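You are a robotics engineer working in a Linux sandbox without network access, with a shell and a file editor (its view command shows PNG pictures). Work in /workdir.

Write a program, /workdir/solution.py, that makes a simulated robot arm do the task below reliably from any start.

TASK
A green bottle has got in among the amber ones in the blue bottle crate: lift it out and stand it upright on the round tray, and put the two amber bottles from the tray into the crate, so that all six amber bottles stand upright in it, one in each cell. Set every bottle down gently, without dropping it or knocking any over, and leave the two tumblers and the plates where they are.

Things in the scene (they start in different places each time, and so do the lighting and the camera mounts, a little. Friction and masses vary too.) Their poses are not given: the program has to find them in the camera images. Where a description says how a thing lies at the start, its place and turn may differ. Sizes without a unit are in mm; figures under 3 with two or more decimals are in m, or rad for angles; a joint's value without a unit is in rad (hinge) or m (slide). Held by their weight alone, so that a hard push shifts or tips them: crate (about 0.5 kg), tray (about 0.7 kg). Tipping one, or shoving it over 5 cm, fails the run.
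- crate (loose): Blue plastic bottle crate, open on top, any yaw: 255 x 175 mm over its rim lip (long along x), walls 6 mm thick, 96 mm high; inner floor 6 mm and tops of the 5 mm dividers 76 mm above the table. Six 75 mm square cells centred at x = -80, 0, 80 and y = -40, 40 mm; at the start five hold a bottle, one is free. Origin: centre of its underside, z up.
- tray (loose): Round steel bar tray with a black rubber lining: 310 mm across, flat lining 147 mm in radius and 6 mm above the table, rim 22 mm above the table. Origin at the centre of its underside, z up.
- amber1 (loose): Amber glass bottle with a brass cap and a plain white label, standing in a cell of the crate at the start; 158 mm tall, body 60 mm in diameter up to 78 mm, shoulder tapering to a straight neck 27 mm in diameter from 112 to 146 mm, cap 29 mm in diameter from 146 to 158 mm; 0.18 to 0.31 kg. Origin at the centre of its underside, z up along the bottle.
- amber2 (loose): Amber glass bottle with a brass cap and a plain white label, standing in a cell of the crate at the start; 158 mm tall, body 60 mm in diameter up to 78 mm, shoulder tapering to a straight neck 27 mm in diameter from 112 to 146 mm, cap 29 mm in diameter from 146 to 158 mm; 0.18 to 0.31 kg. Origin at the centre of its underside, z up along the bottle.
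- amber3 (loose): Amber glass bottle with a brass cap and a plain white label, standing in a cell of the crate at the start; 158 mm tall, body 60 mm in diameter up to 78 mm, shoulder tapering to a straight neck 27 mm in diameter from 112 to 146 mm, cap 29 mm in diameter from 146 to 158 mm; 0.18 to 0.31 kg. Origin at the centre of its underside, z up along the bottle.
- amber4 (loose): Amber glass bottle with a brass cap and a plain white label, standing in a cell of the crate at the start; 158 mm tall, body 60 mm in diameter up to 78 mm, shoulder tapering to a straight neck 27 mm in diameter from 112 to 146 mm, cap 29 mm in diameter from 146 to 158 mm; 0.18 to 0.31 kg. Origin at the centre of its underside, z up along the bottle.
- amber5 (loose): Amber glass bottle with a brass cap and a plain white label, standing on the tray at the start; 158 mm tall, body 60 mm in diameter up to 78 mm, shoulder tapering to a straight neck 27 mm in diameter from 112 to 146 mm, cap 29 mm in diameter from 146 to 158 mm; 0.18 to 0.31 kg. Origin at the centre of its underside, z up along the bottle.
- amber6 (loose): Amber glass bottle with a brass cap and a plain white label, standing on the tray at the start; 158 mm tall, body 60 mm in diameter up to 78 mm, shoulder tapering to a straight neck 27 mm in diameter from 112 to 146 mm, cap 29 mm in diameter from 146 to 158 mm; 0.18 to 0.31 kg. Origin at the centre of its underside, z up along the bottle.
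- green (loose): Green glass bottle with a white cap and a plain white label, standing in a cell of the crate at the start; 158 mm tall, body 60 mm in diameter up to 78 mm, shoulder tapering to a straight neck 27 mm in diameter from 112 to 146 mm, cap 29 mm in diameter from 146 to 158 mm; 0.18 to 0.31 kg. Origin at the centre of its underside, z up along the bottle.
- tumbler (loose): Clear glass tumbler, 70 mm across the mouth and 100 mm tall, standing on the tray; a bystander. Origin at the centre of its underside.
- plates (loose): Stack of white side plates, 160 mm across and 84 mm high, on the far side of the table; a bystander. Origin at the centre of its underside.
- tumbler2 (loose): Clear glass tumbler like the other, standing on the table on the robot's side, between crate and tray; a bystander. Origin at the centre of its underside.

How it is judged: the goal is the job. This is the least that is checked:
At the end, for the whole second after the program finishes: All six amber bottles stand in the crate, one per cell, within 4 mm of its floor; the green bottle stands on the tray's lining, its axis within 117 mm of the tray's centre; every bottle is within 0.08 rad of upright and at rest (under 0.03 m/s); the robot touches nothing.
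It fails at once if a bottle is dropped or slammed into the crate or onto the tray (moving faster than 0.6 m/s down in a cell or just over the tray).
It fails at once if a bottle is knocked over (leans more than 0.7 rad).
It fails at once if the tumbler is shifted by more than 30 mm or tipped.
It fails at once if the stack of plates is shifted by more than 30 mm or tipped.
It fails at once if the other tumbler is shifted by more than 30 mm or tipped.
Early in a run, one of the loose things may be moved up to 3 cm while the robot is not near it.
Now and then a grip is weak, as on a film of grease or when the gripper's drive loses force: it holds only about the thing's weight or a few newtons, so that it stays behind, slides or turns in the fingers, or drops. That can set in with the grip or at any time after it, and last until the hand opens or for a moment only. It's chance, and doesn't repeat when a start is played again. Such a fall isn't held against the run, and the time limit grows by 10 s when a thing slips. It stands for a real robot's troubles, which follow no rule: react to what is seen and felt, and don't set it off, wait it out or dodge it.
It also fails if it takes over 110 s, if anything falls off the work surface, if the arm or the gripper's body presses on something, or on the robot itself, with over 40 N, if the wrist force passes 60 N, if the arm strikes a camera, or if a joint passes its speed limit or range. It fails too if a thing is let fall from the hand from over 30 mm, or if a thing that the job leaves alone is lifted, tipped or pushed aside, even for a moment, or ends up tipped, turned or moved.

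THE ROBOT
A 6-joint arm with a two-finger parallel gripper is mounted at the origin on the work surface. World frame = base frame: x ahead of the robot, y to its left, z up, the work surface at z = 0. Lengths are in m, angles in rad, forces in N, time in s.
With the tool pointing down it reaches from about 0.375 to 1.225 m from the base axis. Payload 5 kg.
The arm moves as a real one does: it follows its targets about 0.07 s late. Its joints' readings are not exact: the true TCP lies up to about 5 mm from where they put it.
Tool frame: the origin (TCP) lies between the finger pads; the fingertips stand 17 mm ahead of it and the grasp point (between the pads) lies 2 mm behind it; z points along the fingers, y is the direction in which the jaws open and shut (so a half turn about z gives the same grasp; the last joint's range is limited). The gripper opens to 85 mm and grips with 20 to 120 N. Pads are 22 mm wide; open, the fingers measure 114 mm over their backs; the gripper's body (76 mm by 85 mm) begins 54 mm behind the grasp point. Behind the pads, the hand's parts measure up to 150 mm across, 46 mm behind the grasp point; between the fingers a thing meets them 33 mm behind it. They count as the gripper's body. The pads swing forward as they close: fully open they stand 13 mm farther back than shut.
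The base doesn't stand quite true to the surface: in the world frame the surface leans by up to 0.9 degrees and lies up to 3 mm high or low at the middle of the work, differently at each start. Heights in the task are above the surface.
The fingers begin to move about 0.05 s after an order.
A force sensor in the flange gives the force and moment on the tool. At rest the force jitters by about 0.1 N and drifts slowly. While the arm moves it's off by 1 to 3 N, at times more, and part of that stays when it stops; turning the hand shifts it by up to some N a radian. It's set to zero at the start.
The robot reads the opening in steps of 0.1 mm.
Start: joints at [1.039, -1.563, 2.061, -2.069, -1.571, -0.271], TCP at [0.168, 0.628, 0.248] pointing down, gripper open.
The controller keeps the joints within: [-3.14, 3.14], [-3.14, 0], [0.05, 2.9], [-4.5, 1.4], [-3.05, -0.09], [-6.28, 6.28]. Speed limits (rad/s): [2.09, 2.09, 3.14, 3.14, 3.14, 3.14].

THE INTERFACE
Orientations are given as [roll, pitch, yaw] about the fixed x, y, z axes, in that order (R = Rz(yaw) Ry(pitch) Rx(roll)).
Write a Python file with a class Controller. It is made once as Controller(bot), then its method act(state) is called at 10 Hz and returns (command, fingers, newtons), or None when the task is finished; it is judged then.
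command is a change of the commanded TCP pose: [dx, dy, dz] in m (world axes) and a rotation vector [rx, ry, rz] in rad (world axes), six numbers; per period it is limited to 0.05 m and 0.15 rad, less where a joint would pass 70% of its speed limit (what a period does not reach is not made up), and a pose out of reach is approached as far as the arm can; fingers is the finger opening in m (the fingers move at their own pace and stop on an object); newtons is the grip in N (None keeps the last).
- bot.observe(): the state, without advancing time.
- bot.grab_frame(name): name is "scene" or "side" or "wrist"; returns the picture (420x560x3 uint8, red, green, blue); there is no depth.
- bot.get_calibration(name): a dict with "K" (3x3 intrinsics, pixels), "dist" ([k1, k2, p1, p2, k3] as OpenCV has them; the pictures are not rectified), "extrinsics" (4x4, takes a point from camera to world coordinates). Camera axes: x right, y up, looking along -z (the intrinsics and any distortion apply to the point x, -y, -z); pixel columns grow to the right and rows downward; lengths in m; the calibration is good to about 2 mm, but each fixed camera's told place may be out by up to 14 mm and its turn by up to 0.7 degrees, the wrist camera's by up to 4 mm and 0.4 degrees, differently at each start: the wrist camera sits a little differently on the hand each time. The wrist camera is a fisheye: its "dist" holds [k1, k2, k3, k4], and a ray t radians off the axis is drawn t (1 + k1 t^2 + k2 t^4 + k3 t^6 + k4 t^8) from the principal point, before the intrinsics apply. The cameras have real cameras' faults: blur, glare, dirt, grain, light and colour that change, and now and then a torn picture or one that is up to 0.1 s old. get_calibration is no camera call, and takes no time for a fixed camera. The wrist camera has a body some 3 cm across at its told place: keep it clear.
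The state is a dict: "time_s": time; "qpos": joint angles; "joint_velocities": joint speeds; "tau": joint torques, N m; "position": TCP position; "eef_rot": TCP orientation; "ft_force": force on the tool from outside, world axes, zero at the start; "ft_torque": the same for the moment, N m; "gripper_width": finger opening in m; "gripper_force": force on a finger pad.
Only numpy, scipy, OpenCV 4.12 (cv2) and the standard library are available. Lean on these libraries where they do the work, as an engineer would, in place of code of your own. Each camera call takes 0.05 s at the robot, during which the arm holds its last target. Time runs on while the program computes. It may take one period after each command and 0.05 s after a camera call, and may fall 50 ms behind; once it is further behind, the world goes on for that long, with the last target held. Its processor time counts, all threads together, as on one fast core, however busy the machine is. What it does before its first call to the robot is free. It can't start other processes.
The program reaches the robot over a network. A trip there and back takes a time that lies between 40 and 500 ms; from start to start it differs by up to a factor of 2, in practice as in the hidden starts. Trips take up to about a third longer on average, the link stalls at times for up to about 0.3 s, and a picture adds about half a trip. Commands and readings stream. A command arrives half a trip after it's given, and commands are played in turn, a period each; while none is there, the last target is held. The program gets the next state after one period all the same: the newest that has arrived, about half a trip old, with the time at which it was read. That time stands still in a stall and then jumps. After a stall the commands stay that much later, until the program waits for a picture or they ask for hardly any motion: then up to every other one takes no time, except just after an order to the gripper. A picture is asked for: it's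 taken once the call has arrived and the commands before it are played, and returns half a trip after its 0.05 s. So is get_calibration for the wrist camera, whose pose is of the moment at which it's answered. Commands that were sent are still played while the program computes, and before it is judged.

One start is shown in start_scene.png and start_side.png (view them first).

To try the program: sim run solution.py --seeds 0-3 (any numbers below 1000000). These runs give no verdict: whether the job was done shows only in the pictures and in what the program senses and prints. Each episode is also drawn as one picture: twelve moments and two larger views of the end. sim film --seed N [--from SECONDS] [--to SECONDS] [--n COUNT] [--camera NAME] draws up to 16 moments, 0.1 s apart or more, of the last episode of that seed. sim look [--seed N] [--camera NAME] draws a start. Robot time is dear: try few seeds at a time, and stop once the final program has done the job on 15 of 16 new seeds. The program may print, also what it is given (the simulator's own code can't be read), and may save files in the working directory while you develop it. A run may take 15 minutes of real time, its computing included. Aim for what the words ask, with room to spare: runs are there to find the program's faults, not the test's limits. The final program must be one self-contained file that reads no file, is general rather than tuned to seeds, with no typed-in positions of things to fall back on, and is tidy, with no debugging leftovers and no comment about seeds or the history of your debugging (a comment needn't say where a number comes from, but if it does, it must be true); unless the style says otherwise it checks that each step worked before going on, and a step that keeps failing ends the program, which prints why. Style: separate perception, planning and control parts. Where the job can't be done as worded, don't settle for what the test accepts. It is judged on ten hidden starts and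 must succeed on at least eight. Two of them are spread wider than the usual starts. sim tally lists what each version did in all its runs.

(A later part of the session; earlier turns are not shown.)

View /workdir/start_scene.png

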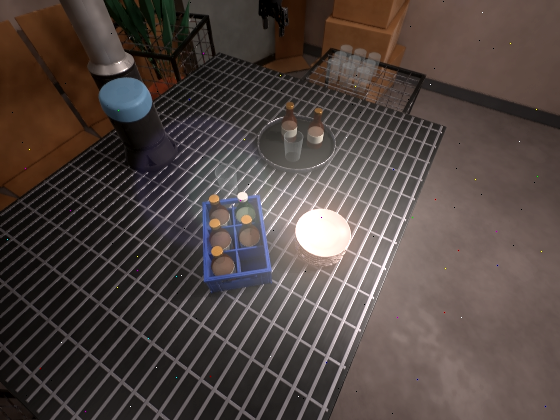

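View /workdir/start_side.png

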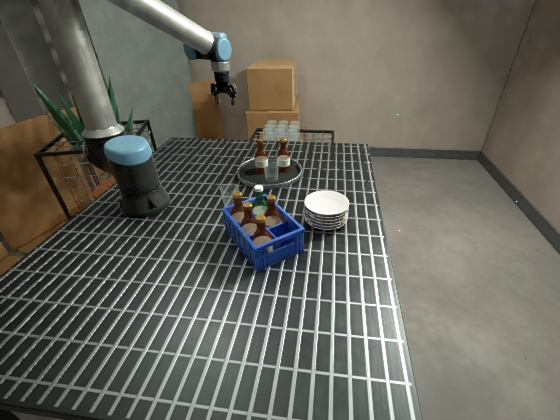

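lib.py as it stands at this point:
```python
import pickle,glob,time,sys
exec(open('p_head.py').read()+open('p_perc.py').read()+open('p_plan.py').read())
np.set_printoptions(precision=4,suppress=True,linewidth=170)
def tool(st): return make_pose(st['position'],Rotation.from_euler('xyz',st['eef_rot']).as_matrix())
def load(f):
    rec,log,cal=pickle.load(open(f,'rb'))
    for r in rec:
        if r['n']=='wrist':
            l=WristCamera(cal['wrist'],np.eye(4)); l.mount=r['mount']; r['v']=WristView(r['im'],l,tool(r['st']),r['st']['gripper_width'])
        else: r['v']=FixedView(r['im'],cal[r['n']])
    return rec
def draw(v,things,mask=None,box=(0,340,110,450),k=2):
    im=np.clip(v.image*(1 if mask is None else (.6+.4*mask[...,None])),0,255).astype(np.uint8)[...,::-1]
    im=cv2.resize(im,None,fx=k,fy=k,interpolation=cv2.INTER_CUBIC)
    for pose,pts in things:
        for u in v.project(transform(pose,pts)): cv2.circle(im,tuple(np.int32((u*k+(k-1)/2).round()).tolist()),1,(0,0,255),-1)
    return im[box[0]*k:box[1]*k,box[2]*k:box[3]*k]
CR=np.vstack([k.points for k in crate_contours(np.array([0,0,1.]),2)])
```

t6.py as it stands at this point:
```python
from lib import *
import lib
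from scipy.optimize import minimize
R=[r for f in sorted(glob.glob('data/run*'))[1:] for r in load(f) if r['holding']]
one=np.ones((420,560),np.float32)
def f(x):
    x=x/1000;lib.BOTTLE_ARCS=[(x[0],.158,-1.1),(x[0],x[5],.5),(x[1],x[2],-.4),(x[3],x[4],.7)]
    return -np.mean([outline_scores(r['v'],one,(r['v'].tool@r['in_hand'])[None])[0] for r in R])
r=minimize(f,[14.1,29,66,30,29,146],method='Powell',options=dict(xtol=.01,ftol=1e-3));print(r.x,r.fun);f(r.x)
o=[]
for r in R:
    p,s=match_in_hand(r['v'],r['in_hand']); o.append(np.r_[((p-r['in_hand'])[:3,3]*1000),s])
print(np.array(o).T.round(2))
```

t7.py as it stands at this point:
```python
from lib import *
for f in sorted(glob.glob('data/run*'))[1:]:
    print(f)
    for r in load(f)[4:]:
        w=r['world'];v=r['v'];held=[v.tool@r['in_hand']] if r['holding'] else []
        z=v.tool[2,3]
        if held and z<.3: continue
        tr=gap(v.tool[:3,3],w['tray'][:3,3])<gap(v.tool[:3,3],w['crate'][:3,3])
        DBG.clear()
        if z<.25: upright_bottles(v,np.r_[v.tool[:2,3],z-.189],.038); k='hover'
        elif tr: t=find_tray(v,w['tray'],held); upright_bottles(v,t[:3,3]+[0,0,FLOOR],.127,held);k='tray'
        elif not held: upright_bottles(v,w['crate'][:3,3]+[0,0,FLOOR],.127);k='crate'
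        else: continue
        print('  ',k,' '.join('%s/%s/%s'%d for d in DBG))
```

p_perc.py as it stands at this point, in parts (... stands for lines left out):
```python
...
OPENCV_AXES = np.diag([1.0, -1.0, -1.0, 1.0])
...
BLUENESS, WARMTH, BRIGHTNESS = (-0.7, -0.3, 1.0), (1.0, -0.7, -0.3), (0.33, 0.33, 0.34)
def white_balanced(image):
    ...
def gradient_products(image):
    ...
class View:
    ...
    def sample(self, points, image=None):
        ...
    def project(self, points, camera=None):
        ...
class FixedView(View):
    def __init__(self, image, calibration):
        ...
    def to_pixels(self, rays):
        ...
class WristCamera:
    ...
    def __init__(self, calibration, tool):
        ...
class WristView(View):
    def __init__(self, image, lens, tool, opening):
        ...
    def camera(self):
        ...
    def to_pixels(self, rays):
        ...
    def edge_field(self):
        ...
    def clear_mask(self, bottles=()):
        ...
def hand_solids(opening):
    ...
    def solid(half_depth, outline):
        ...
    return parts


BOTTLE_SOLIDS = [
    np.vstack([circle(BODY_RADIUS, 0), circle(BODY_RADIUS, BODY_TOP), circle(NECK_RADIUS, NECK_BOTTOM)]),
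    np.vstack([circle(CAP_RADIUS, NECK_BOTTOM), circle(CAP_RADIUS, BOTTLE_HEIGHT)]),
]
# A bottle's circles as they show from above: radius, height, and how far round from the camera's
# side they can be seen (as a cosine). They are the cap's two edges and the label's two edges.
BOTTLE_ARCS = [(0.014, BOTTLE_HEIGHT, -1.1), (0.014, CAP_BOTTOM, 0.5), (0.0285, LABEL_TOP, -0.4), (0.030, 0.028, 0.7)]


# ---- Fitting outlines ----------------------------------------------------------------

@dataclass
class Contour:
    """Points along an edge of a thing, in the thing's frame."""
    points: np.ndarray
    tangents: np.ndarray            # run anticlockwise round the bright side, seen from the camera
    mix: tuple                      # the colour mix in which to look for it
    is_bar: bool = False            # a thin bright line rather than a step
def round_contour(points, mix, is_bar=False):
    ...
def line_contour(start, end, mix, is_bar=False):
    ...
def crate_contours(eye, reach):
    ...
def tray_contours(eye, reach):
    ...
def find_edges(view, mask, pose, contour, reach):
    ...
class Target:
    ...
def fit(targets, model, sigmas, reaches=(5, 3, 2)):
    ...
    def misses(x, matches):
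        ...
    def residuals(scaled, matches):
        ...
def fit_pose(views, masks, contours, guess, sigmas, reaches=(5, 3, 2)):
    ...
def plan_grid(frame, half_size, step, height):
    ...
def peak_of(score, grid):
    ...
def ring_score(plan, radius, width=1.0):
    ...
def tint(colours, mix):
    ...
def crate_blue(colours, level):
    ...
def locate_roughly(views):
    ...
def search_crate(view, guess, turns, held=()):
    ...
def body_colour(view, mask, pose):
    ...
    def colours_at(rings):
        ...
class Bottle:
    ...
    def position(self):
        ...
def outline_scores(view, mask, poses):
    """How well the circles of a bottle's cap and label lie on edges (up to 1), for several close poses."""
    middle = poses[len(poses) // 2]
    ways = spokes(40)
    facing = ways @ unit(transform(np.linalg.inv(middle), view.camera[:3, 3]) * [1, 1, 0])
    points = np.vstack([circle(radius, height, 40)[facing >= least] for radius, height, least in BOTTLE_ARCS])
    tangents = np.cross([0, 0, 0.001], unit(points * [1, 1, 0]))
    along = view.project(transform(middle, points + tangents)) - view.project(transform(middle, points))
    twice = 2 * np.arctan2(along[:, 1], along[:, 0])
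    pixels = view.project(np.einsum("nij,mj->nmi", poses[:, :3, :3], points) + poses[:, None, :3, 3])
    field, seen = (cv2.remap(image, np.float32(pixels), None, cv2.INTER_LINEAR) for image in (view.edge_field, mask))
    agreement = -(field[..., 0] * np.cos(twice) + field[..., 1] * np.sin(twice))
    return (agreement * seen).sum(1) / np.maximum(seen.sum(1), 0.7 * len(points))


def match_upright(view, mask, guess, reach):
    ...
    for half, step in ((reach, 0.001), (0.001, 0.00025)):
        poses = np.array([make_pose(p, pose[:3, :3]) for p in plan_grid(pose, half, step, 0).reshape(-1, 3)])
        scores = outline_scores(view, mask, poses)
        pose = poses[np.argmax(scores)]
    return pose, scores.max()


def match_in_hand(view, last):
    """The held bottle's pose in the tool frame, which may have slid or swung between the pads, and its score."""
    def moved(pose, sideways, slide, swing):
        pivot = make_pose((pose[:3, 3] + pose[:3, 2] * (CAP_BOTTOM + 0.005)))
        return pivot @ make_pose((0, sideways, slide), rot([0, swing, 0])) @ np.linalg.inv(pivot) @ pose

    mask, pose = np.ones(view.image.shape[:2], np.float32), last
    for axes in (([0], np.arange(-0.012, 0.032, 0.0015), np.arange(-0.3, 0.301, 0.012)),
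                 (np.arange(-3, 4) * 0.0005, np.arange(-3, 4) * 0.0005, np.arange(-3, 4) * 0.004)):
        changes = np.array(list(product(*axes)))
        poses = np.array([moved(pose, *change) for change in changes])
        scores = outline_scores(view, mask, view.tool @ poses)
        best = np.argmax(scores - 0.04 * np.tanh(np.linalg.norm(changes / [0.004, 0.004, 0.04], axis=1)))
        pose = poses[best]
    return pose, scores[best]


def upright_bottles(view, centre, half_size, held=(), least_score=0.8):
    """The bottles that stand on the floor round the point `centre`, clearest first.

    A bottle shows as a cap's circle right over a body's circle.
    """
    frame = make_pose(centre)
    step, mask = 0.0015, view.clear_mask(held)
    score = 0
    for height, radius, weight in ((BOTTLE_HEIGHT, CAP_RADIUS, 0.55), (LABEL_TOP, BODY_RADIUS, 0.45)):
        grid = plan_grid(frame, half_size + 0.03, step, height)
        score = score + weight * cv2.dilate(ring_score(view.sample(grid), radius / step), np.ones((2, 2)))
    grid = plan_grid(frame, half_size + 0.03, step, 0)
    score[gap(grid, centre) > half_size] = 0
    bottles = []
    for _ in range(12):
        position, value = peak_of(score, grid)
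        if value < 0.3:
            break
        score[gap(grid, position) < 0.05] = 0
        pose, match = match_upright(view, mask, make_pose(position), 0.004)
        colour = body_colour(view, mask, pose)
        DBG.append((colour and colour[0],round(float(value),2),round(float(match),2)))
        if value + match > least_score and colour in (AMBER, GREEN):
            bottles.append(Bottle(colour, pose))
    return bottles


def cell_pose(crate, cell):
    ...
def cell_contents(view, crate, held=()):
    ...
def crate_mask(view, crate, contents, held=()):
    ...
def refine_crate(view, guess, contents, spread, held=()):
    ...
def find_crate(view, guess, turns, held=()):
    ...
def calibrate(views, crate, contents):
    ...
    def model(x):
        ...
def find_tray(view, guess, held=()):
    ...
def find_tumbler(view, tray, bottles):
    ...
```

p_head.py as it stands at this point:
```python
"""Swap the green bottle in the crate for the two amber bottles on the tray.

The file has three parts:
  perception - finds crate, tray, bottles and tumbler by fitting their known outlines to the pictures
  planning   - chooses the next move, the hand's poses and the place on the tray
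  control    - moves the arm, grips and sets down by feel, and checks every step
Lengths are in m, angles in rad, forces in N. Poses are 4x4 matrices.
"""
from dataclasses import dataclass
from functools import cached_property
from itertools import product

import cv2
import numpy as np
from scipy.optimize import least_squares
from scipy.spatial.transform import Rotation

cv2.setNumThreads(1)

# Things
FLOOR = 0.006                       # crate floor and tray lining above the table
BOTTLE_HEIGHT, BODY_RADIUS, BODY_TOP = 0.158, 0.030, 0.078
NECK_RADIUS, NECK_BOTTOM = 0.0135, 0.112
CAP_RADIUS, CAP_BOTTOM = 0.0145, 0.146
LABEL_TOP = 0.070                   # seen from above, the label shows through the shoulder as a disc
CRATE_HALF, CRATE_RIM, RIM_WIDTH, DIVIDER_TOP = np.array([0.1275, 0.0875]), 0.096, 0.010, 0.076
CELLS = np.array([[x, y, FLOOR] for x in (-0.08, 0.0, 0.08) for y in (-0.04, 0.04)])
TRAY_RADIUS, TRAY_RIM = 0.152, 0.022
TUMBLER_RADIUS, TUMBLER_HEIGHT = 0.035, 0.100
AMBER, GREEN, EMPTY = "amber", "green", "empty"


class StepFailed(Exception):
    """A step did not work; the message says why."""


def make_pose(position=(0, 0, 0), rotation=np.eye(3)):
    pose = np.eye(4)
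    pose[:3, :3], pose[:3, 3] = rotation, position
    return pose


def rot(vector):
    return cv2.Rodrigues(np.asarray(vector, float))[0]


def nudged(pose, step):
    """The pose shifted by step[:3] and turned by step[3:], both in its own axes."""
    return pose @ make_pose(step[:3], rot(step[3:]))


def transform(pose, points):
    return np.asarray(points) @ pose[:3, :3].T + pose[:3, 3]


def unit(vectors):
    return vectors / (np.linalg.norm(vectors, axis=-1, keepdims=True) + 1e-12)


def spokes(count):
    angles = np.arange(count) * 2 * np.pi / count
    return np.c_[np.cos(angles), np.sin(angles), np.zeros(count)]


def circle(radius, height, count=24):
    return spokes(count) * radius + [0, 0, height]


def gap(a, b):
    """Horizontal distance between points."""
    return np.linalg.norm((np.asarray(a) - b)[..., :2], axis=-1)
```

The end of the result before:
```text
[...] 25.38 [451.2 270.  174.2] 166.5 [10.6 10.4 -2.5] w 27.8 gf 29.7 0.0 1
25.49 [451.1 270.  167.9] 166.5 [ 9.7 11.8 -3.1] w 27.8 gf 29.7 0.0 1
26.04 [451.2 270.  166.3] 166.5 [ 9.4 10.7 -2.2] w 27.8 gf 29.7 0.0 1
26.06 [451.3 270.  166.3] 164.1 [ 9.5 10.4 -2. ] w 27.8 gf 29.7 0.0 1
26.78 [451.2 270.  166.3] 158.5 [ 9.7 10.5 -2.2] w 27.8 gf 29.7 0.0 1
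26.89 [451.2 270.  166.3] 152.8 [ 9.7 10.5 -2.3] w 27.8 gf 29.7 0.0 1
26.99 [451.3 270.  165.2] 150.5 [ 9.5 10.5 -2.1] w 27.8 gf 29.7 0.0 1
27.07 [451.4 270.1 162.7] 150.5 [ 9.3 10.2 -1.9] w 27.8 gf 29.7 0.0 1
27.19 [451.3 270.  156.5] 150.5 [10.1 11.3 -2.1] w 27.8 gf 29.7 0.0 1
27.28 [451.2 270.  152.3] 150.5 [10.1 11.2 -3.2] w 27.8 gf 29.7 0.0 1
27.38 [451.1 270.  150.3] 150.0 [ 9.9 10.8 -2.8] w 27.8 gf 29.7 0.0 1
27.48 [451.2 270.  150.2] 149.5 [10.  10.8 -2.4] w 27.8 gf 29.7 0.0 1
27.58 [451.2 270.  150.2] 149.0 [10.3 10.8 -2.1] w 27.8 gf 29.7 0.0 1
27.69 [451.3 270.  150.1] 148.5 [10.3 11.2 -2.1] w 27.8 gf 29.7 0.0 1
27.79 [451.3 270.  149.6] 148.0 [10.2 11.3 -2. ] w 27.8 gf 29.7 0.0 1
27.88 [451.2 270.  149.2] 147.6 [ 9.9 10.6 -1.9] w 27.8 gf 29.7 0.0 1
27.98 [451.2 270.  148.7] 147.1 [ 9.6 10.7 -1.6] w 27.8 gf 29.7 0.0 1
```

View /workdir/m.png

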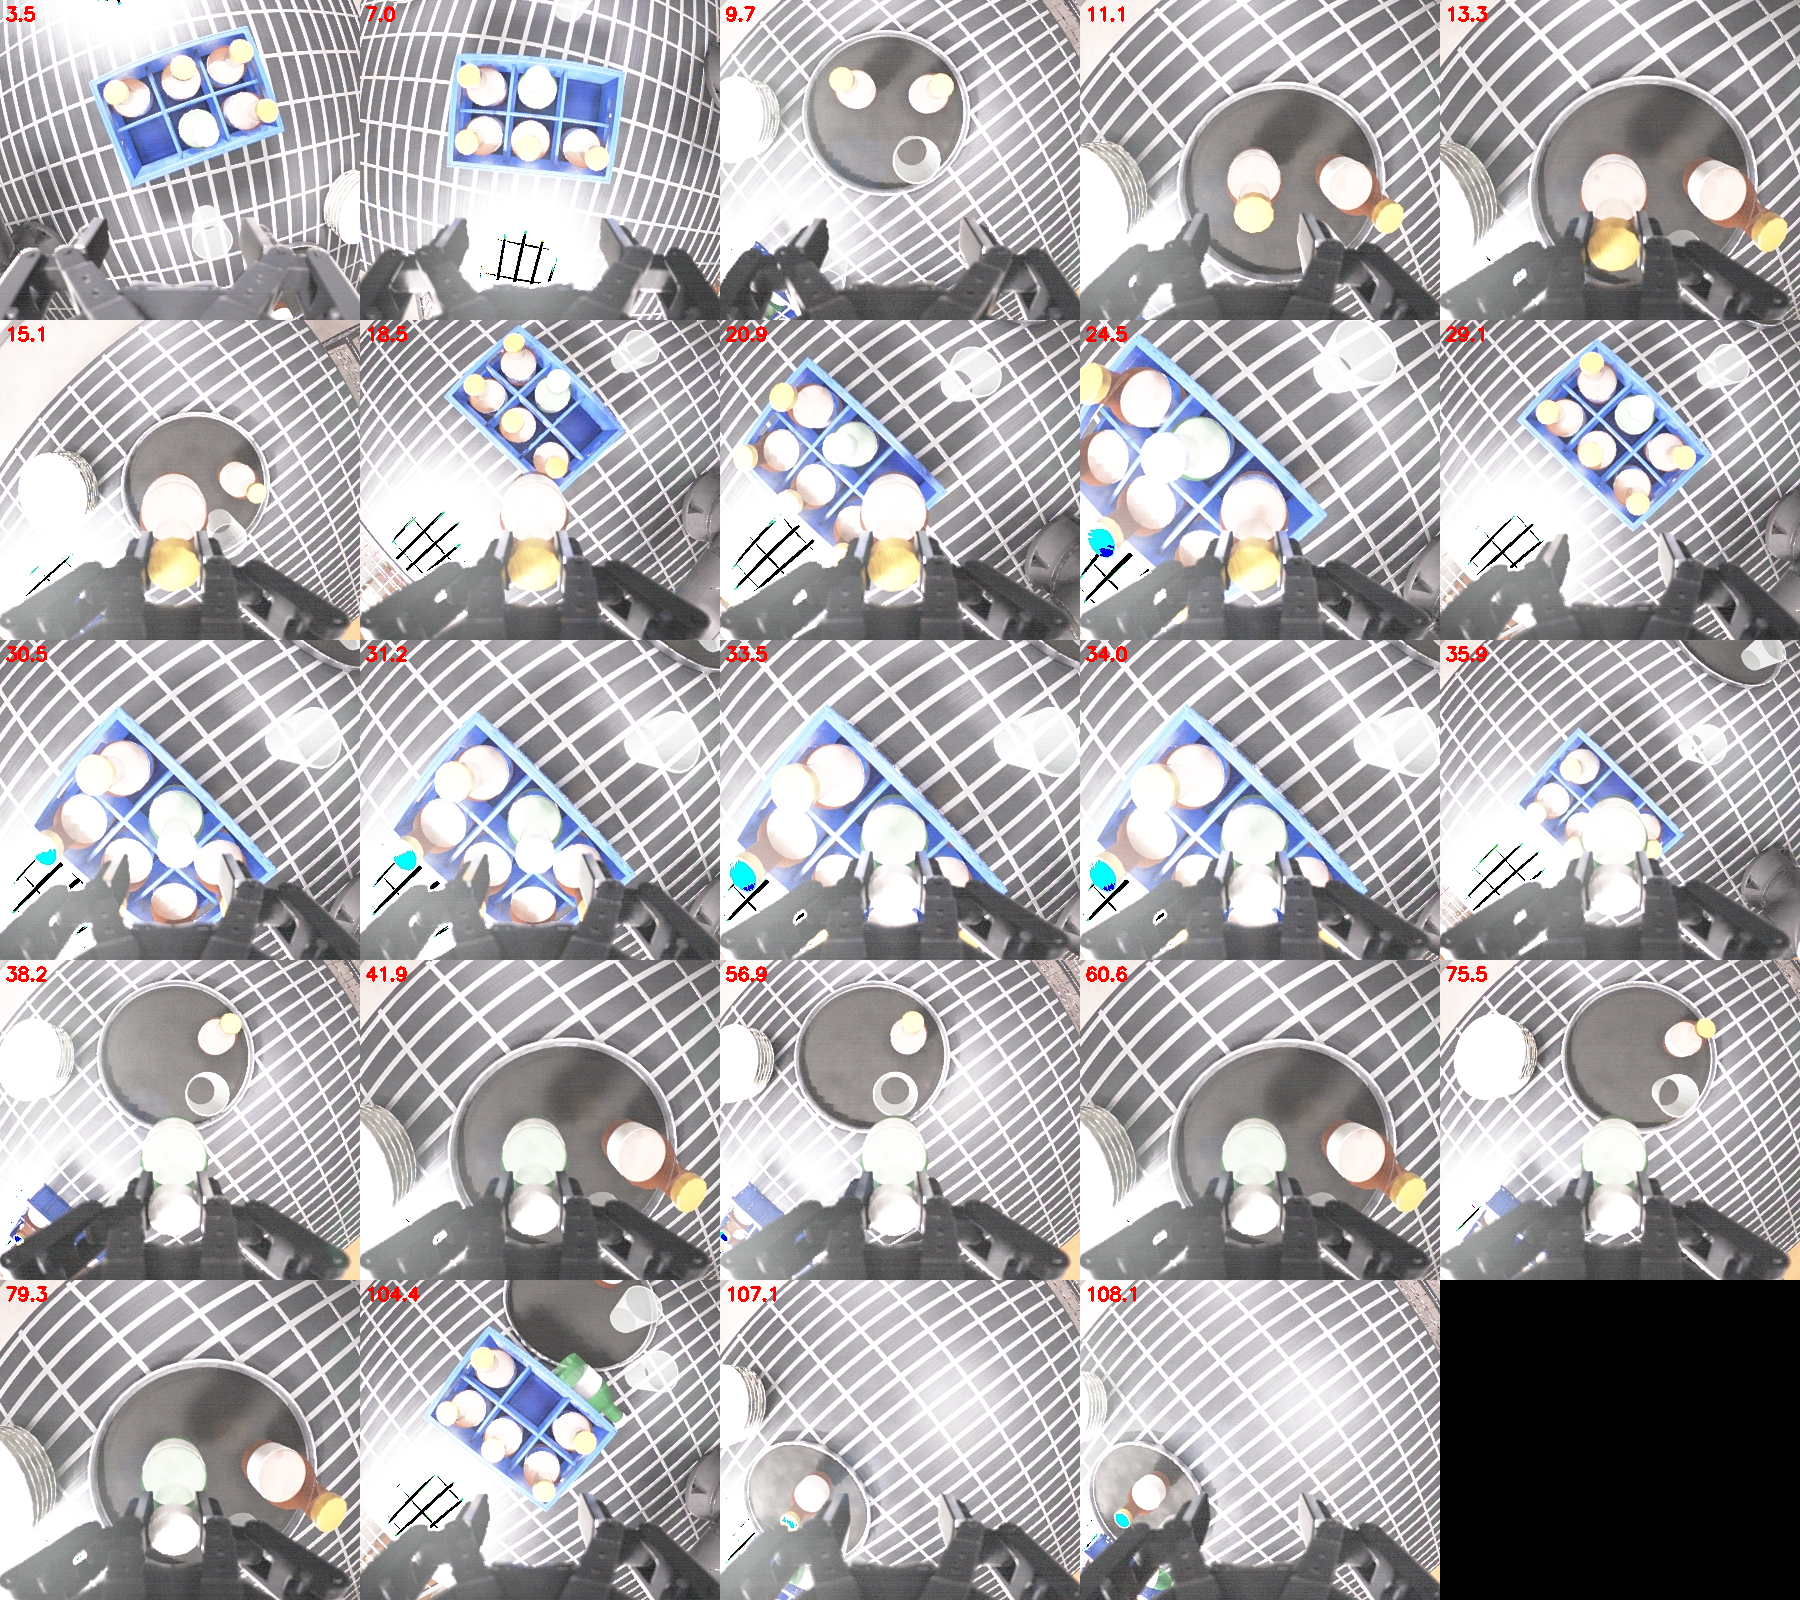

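```bash
cd /workdir; cat > t8.py <<'E'
from lib import *
AR=np.vstack([circle(r,h,24) for r,h,_ in BOTTLE_ARCS[:3:2]])
o=[]
R=load('data/run_209955.pkl')
for r in R:
    t=r['st']['time_s']
    if 31<t<33.6:
        v=r['v']
        if not r['holding']:
            c=np.r_[v.tool[:2,3],v.tool[2,3]-.189]; b=upright_bottles(v,c,.038,least_score=.5)[0]; p=b.pose
            x=v.tool[:3,0]; print(outline_scores(v,v.clear_mask(),np.array([make_pose(b.position+x*k) for k in np.arange(-.006,.0061,.001)])).round(2))
        else: p=v.tool@r['in_hand']
        o.append(draw(v,[(p,AR)],None,(160,310,225,330),5))
for r in load('data/run_209658.pkl'):
    t=r['st']['time_s']
    if 25.5<t<27: v=r['v'];o.append(draw(v,[(v.tool@r['in_hand'],AR)],None,(160,310,225,330),5))
cv2.imwrite('m.png',np.hstack(o))
E
python3 t8.py
```

View /workdir/m.png

```text
[0.16 0.21 0.25 0.24 0.22 0.23 0.25 0.21 0.18 0.18 0.18 0.16 0.15]
```

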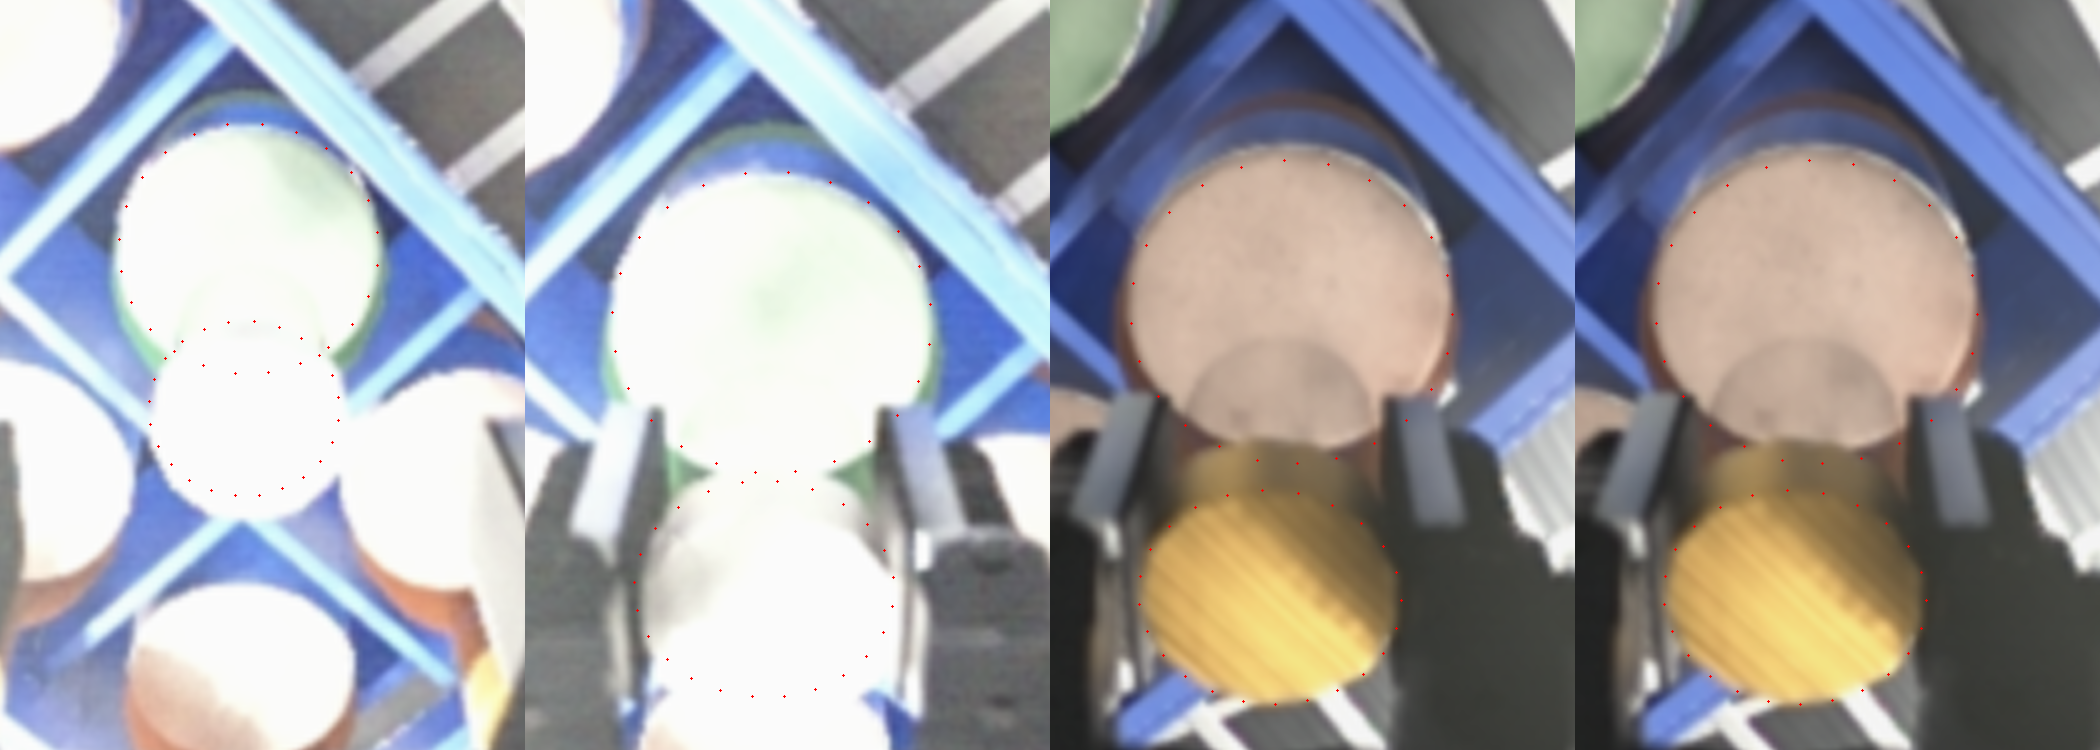

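```bash
cd /workdir; cat > t6.py <<'E'
from lib import *
import lib
fs=['202177','204453','204718','204725','204735','204989']
R=[r for f in fs for r in load(f'data/run_{f}.pkl') if r['holding']]
# runs with in-hand updates: take the prediction at the first held picture
for f in ['209955','209658','209636']:
    prev=False
    for r in load(f'data/run_{f}.pkl'):
        if r['holding']:
            if not prev: ih=r['in_hand']
            r['in_hand']=ih
            if not(f=='209955' and r['colour']=='green'): R.append(r)
        prev=r['holding']
pickle.dump([dict(v=r['v'],in_hand=r['in_hand']) for r in R],open('held.pkl','wb'))
one=np.ones((420,560),np.float32)
def prof(rad,hs,least,most=2):
    out=[]
    for h in hs:
        lib.BOTTLE_ARCS=[(rad,h,least)]
        out.append(np.mean([outline_scores(r['v'],one,(r['v'].tool@r['in_hand'])[None])[0] for r in R]))
    print(rad,least,' '.join('%d:%.2f'%(round(h*1000),s) for h,s in zip(hs,out)))
prof(.0303,np.arange(-.01,.095,.004),.75)
for r in(.0285,.0295,.0303): prof(r,np.arange(.056,.084,.003),-.4)
prof(.0135,np.arange(.1,.125,.003),.5)
for r in(.0137,.0141,.0145):prof(r,np.arange(.143,.163,.0015),.5);prof(r,np.arange(.152,.163,.0015),-1.1)
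E
python3 t6.py
```

```text
0.0303 0.75 -10:0.16 -6:0.20 -2:0.25 2:0.29 6:0.33 10:0.36 14:0.37 18:0.40 22:0.45 26:0.51 30:0.53 34:0.47 38:0.36 42:0.23 46:0.15 50:0.14 54:0.19 58:0.27 62:0.32 66:0.35 70:0.38 74:0.41 78:0.44 82:0.42 86:0.31 90:0.22 94:0.19
0.0285 -0.4 56:0.29 59:0.32 62:0.36 65:0.41 68:0.44 71:0.44 74:0.39 77:0.34 80:0.30 83:0.27
0.0295 -0.4 56:0.33 59:0.37 62:0.40 65:0.42 68:0.41 71:0.40 74:0.39 77:0.38 80:0.33 83:0.27
0.0303 -0.4 56:0.35 59:0.38 62:0.39 65:0.38 68:0.37 71:0.36 74:0.35 77:0.34 80:0.31 83:0.27
0.0135 0.5 100:-0.01 103:-0.01 106:0.03 109:0.16 112:0.36 115:0.34 118:0.14 121:0.05 124:0.03
0.0137 0.5 143:0.14 144:0.25 146:0.28 148:0.18 149:0.05 150:-0.02 152:-0.01 154:0.08 155:0.23 156:0.37 158:0.39 160:0.27 161:0.15 162:0.08
0.0137 -1.1 152:0.07 154:0.12 155:0.20 156:0.28 158:0.32 160:0.29 161:0.21 162:0.14
0.0141 0.5 143:0.08 144:0.18 146:0.27 148:0.25 149:0.13 150:0.01 152:-0.03 154:0.02 155:0.13 156:0.29 158:0.39 160:0.34 161:0.22 162:0.12
0.0141 -1.1 152:0.07 154:0.11 155:0.18 156:0.26 158:0.33 160:0.31 161:0.22 162:0.15
0.0145 0.5 143:0.03 144:0.10 146:0.21 148:0.28 149:0.21 150:0.07 152:-0.02 154:-0.02 155:0.05 156:0.18 158:0.34 160:0.38 161:0.29 162:0.17
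0.0145 -1.1 152:0.08 154:0.10 155:0.16 156:0.24 158:0.31 160:0.31 161:0.23 162:0.16
```

```bash
cd /workdir; python3 - <<'E'
s=open('p_perc.py').read()
a=s.index("# A bottle's circles");b=s.index("\n\n# ---- Fitting")
s=s[:a]+'''# A bottle's circles as they show from above: radius, height, how far round from the camera's side
# they can be seen (as a cosine), and the number of points on the full circle
BOTTLE_ARCS = [
    (0.0141, BOTTLE_HEIGHT, -1.1, 64), (0.0141, CAP_BOTTOM, 0.5, 40), (NECK_RADIUS, NECK_BOTTOM + 0.001, 0.5, 40),
    (BODY_RADIUS, BODY_TOP, 0.75, 40), (0.0295, LABEL_TOP, -0.4, 48), (BODY_RADIUS, LABEL_BOTTOM, 0.75, 48),
    (BODY_RADIUS, 0.004, 0.8, 32),
]
'''+s[b:]
a=s.index("    ways = spokes(40)");b=s.index("    tangents = np.cross([0, 0, 0.001]")
s=s[:a]+'''    eye = transform(np.linalg.inv(middle), view.camera[:3, 3]) * [1, 1, 0]
    points = np.vstack([circle(radius, height, count)[spokes(count) @ unit(eye) >= least]
                        for radius, height, least, count in BOTTLE_ARCS if least < 0 or gap(eye, 0) > 1.5 * radius])
'''+s[b:]
a=s.index("def match_in_hand");b=s.index("def upright_bottles")
s=s[:a]+'''def match_in_hand(view, last):
    """The held bottle's pose in the tool frame: `last`, unless it has clearly slid or swung between the pads."""
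    def best_of(pose, *axes):
        pivot = make_pose(transform(pose, [0, 0, CAP_BOTTOM + 0.005]))
        poses = np.array([pivot @ make_pose(shift, rot([0, swing, 0])) for *shift, swing in product(*axes)])
        poses = poses @ np.linalg.inv(pivot) @ pose
        scores = outline_scores(view, np.ones(view.image.shape[:2], np.float32), view.tool @ poses)
        return poses[np.argmax(scores)], scores.max()

    near = np.array([-0.001, 0, 0.001])
    _, unmoved_score = best_of(last, near, near, near, 8 * near)
    pose, _ = best_of(last, [0], [0], np.arange(-0.012, 0.032, 0.0015), np.arange(-0.3, 0.301, 0.012))
    pose, score = best_of(pose, np.arange(-2, 3) * 0.001, near, np.arange(-3, 4) * 0.001, 6 * near)
    DBG.append((((pose-last)[:3,3]*1000).round(1),round(float(unmoved_score),2),round(float(score),2)))
    return pose if score > max(unmoved_score + 0.05, MIN_MATCH) else last


'''+s[b:]
open('p_perc.py','w').write(s)
s=open('p_head.py').read()
s=s.replace("LABEL_TOP = 0.070                   # seen from above, the label shows through the shoulder as a disc","LABEL_BOTTOM, LABEL_TOP = 0.029, 0.066      # from above, the label shows through the shoulder as a disc")
open('p_head.py','w').write(s)
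E
cat > t9.py <<'E'
from lib import *
R=pickle.load(open('held.pkl','rb'));o=[]
for r in R:
    DBG.clear();p=match_in_hand(r['v'],r['in_hand']);d=DBG[0]; o.append(np.r_[d[0],d[1]*100,(d[2]-d[1])*100])
np.set_printoptions(linewidth=200);o=np.array(o)
for k in range(0,len(o),30):print(o[k:k+30].T.round(1))
print('synthetic slips')
rng=np.random.default_rng(0);e=[]
for r in R:
    ih=r['in_hand'];pv=make_pose(transform(ih,[0,0,.151]));sl,sw=rng.uniform(0,.012),rng.uniform(-.1,.1)
    p=match_in_hand(r['v'],pv@make_pose([0,0,-sl],rot([0,sw,0]))@np.linalg.inv(pv)@ih); e.append((p-ih)[:3,3]*1000)
print(np.std(e,0),np.mean(e,0),np.abs(e).max(0))
for f in ['209955','209957']:
  for r in load(f'data/run_{f}.pkl'):
    if r['holding'] and r['st']['time_s']<36: DBG.clear();match_in_hand(r['v'],r['in_hand']);print(f,round(r['st']['time_s'],1),(r['in_hand'][:3,3]*1000).round(1),DBG)
E
python3 t9.py; python3 t8.py; sed -i 's/for r,h,_ in BOTTLE_ARCS\[:3:2\]/for r,h,*_ in BOTTLE_ARCS[:5:4]/' t8.py; python3 t8.py; python3 t7.py | grep -v run_ | sort | awk '{print}' | cut -c1-120 | awk 'NR%2'
```

```text
[[ 0.  -0.1 -0.1  0.   0.8  0.9 -0.1 -0.1 -0.1  0.9 -0.9  0.1 -0.9 -0.1 -0.1  0.1 -0.8 -0.8 -2.7 -3.7 -2.7 -2.7 -3.7 -3.7  0.9 -2.7 -2.7 -2.7 -3.7 -2.7]
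 [-1.  -1.  -1.  -1.  -1.  -1.  -1.   0.  -1.   1.   1.   1.   0.   0.   0.   0.   0.   0.   0.   0.   0.  -1.  -1.  -1.  -1.  -1.  -1.  -1.  -1.  -1. ]
 [ 0.   1.   2.  -1.5  0.5 -1.5  2.   1.   2.  -1.5 -1.5 -3.5  1.   2.5  3.  -2.  -2.  -2.   1.5  3.5  1.5  1.   2.5  2.5 -0.   4.   3.   1.   2.  -0. ]
 [41.  42.  40.  43.  37.  38.  42.  42.  41.  43.  31.  30.  45.  46.  47.  48.  42.  41.  49.  47.  52.  52.  44.  44.  52.  44.  47.  47.  41.  49. ]
 [ 0.   0.   1.   0.   0.   0.   1.  -1.   1.   1.  -1.   0.   0.   2.   2.   3.   2.   2.   0.   2.  -2.  -2.  -1.  -2.  -1.   3.   1.  -1.   1.  -2. ]]
[[-0.9 -0.9  0.1  0.1 -4.4 -1.7  1.6  0.1  0.  -2.7  0.   0.1  2.7 -1.7 -1.7 -3.7 -1.  -0.1  1.8  1.9  1.1  1.1  5.5  1.7  0.8  1.7  3.5  3.5  3.5  4.5]
 [-1.  -1.  -1.  -1.  -1.  -1.   0.  -1.  -1.  -1.  -1.  -1.  -1.   0.   0.  -1.  -1.  -1.   0.   0.   0.   0.   0.   1.   1.   1.   1.   1.   1.   1. ]
 [-0.   1.  -1.  -1.  -2.1 -1.  -8.5 -2.  -0.5 -0.5 -0.5 -2.5 -0.5 -2.  -2.   0.5  1.5  0.5 -1.5 -2.5 -4.5 -4.5 -2.6 -0.5 -0.5 -0.5 -0.1 -0.6 -0.6 -0.6]
 [49.  40.  46.  45.  42.  40.  41.  40.  41.  43.  41.  45.  44.  39.  42.  49.  44.  45.  46.  38.  31.  33.  37.  48.  46.  39.  38.  40.  40.  44. ]
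 [ 1.   0.  -1.   0.   0.   0.  -9.   0.   1.  -3.   0.  -1.  -4.   0.  -1.  -3.  -1.   0.  -1.   0.  -1.  -2.  -2.   0.   1.   3.   4.   8.   8.  -2. ]]
[[ 1.9  0.9  1.9  1.7  1.7  1.7  1.7  1.7 -0.9 -0.1  0.1  0.1  0.9 -1.7 -1.7 -1.7 -1.7 -0.1  0.1  0.1  0.   0.1]
 [ 1.   1.   1.   1.   1.   1.   1.   1.   1.   1.   1.   1.   1.   1.   1.   1.   1.   1.   1.   1.   1.   1. ]
 [-2.5 -0.  -2.   2.   2.   2.   2.   2.  -0.   2.  -2.  -2.  -0.  -3.5 -3.5 -3.5 -3.5  2.  -2.5 -3.  -1.  -2.5]
 [43.  44.  45.  47.  47.  41.  44.  42.  51.  47.  39.  46.  48.  46.  41.  46.  49.  47.  47.  40.  46.  50. ]
 [ 1.   0.   1.   2.   1.   2.   3.   3.  -1.   2.  -1.  -1.  -1.   1.  -2.   1.   1.   0.   0.   0.   0.   1. ]]
synthetic slips
[2.3294 0.8498 2.0092] [-0.3211 -0.0976 -0.3994] [11.336   1.      5.0305]
209955 13.3 [  0.  -0. 139.] [(array([ 1.8,  0. , -1.5]), 0.46, 0.45)]
209955 15.1 [  1.2   0.5 138. ] [(array([ 0.1,  0. , -2. ]), 0.39, 0.39)]
209955 18.5 [  1.2   0.5 138. ] [(array([-1.7,  0. , -2. ]), 0.33, 0.3)]
209955 20.9 [  1.2   0.5 138. ] [(array([ 0.1,  0. , -2. ]), 0.34, 0.35)]
209955 24.5 [  1.2   0.5 138. ] [(array([ 0.9,  0. , -0. ]), 0.39, 0.38)]
209955 33.5 [ -0.  -0. 139.] [(array([-1.9,  0. , -5.5]), 0.21, 0.25)]
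209955 34.0 [ -0.  -0. 139.] [(array([-1.9,  0. , -5.5]), 0.21, 0.25)]
209955 35.9 [  1.8  -0.  133. ] [(array([ 6.3,  1. , -0.2]), 0.25, 0.21)]
209957 16.7 [ -0.   0. 139.] [(array([ 0. ,  0. , 14.5]), 0.21, 0.43)]
209957 17.4 [ -0.   0. 139.] [(array([ 0.9,  0. , 14. ]), 0.21, 0.43)]
209957 21.3 [ -0.   -0.5 153.5] [(array([  0. ,   0. , -10.5]), 0.21, 0.48)]
209957 22.0 [ -0.   -0.5 153.5] [(array([  0. ,   0. , -10.5]), 0.22, 0.48)]
209957 26.4 [ -0.   0. 139.] [(array([ 0.9,  0. , 14. ]), 0.22, 0.44)]
209957 27.1 [ -0.   0. 139.] [(array([ 0.9,  0. , 14. ]), 0.22, 0.44)]
209957 30.9 [ -0.   -0.5 153.5] [(array([  0. ,   0. , -10.5]), 0.21, 0.48)]
209957 31.6 [ -0.   -0.5 153.5] [(array([  0. ,   0. , -10.5]), 0.21, 0.48)]
[0.1  0.14 0.16 0.18 0.21 0.25 0.26 0.25 0.22 0.18 0.15 0.15 0.15]
   crate a/0.68/0.35 a/0.64/0.35 a/0.63/0.36 a/0.62/0.39 a/0.59/0.31 g/0.37/0.19 e/0.37/0.24 g/0.31/0.12
   crate a/0.69/0.42 a/0.65/0.4 a/0.62/0.39 a/0.61/0.38 a/0.61/0.38 g/0.54/0.33
   crate a/0.71/0.48 a/0.7/0.46 g/0.7/0.45 a/0.68/0.46 a/0.67/0.47 a/0.64/0.5 g/0.35/0.17
   crate a/0.76/0.47 a/0.71/0.49 a/0.66/0.45 a/0.66/0.49 a/0.65/0.42 a/0.63/0.49 g/0.35/0.16
   crate a/0.77/0.5 g/0.73/0.44 a/0.68/0.5 a/0.67/0.47 a/0.66/0.53 a/0.63/0.45 g/0.33/0.14
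   crate a/0.79/0.5 g/0.72/0.47 a/0.69/0.48 a/0.68/0.52 a/0.65/0.45 a/0.64/0.46
   crate a/0.8/0.51 a/0.73/0.49 a/0.7/0.52 a/0.69/0.48 a/0.69/0.5 a/0.68/0.48
   crate a/0.81/0.52 g/0.76/0.45 a/0.7/0.52 a/0.69/0.48 a/0.69/0.51 a/0.68/0.48
   crate g/0.79/0.49 a/0.73/0.5 a/0.69/0.51 a/0.66/0.5 a/0.65/0.46 a/0.63/0.48
   hover a/0.62/0.47
   hover a/0.65/0.48
   hover a/0.7/0.54
   hover a/0.72/0.56
   hover a/0.74/0.46
   hover a/0.75/0.5
   hover a/0.75/0.55
   hover a/0.76/0.56
   hover g/0.45/0.26
   hover g/0.57/0.46
   hover g/0.6/0.49
   hover g/0.63/0.47
   hover g/0.65/0.54
   tray a/0.61/0.37 g/0.38/0.18
   tray a/0.63/0.37 g/0.35/0.12 g/0.34/0.1
   tray a/0.64/0.37 a/0.64/0.35 a/0.46/0.25 g/0.33/0.13
   tray a/0.65/0.37 a/0.64/0.35 g/0.47/0.25 g/0.3/0.12
   tray a/0.69/0.48 a/0.68/0.5 a/0.35/0.18 g/0.33/0.1
   tray a/0.72/0.45 g/0.32/0.14 g/0.31/0.17 g/0.3/0.14
   tray a/0.74/0.49 a/0.4/0.19 a/0.3/0.11
   tray a/0.75/0.47 g/0.46/0.16 g/0.4/0.17
   tray a/0.76/0.54 a/0.72/0.47 a/0.48/0.23 g/0.31/0.1
   tray a/0.8/0.51 a/0.73/0.5 g/0.37/0.16
   tray a/0.81/0.5 g/0.46/0.2 a/0.31/0.14
   tray g/0.73/0.47 a/0.65/0.45 g/0.44/0.26 g/0.35/0.15 g/0.31/0.11
   tray g/0.78/0.46 a/0.69/0.45 a/0.47/0.22 g/0.32/0.15 a/0.3/0.16
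   tray g/0.78/0.52 a/0.71/0.49 g/0.37/0.18 g/0.31/0.15
   tray g/0.81/0.46 a/0.61/0.43 g/0.36/0.15 g/0.34/0.16 g/0.33/0.18
Traceback (most recent call last):
  File "/workdir/t8.py", line 2, in <module>
    AR=np.vstack([circle(r,h,24) for r,h,_ in BOTTLE_ARCS[:3:2]])
                                     ^^^^^
ValueError: too many values to unpack (expected 3)
Traceback (most recent call last):
  File "/workdir/t7.py", line 11, in <module>
    elif tr: t=find_tray(v,w['tray'],held); upright_bottles(v,t[:3,3]+[0,0,FLOOR],.127,held);k='tray'
               ~~~~~~~~~^^^^^^^^^^^^^^^^^^
  File "<string>", line 536, in find_tray
lib.StepFailed: the tray is not in the picture
```

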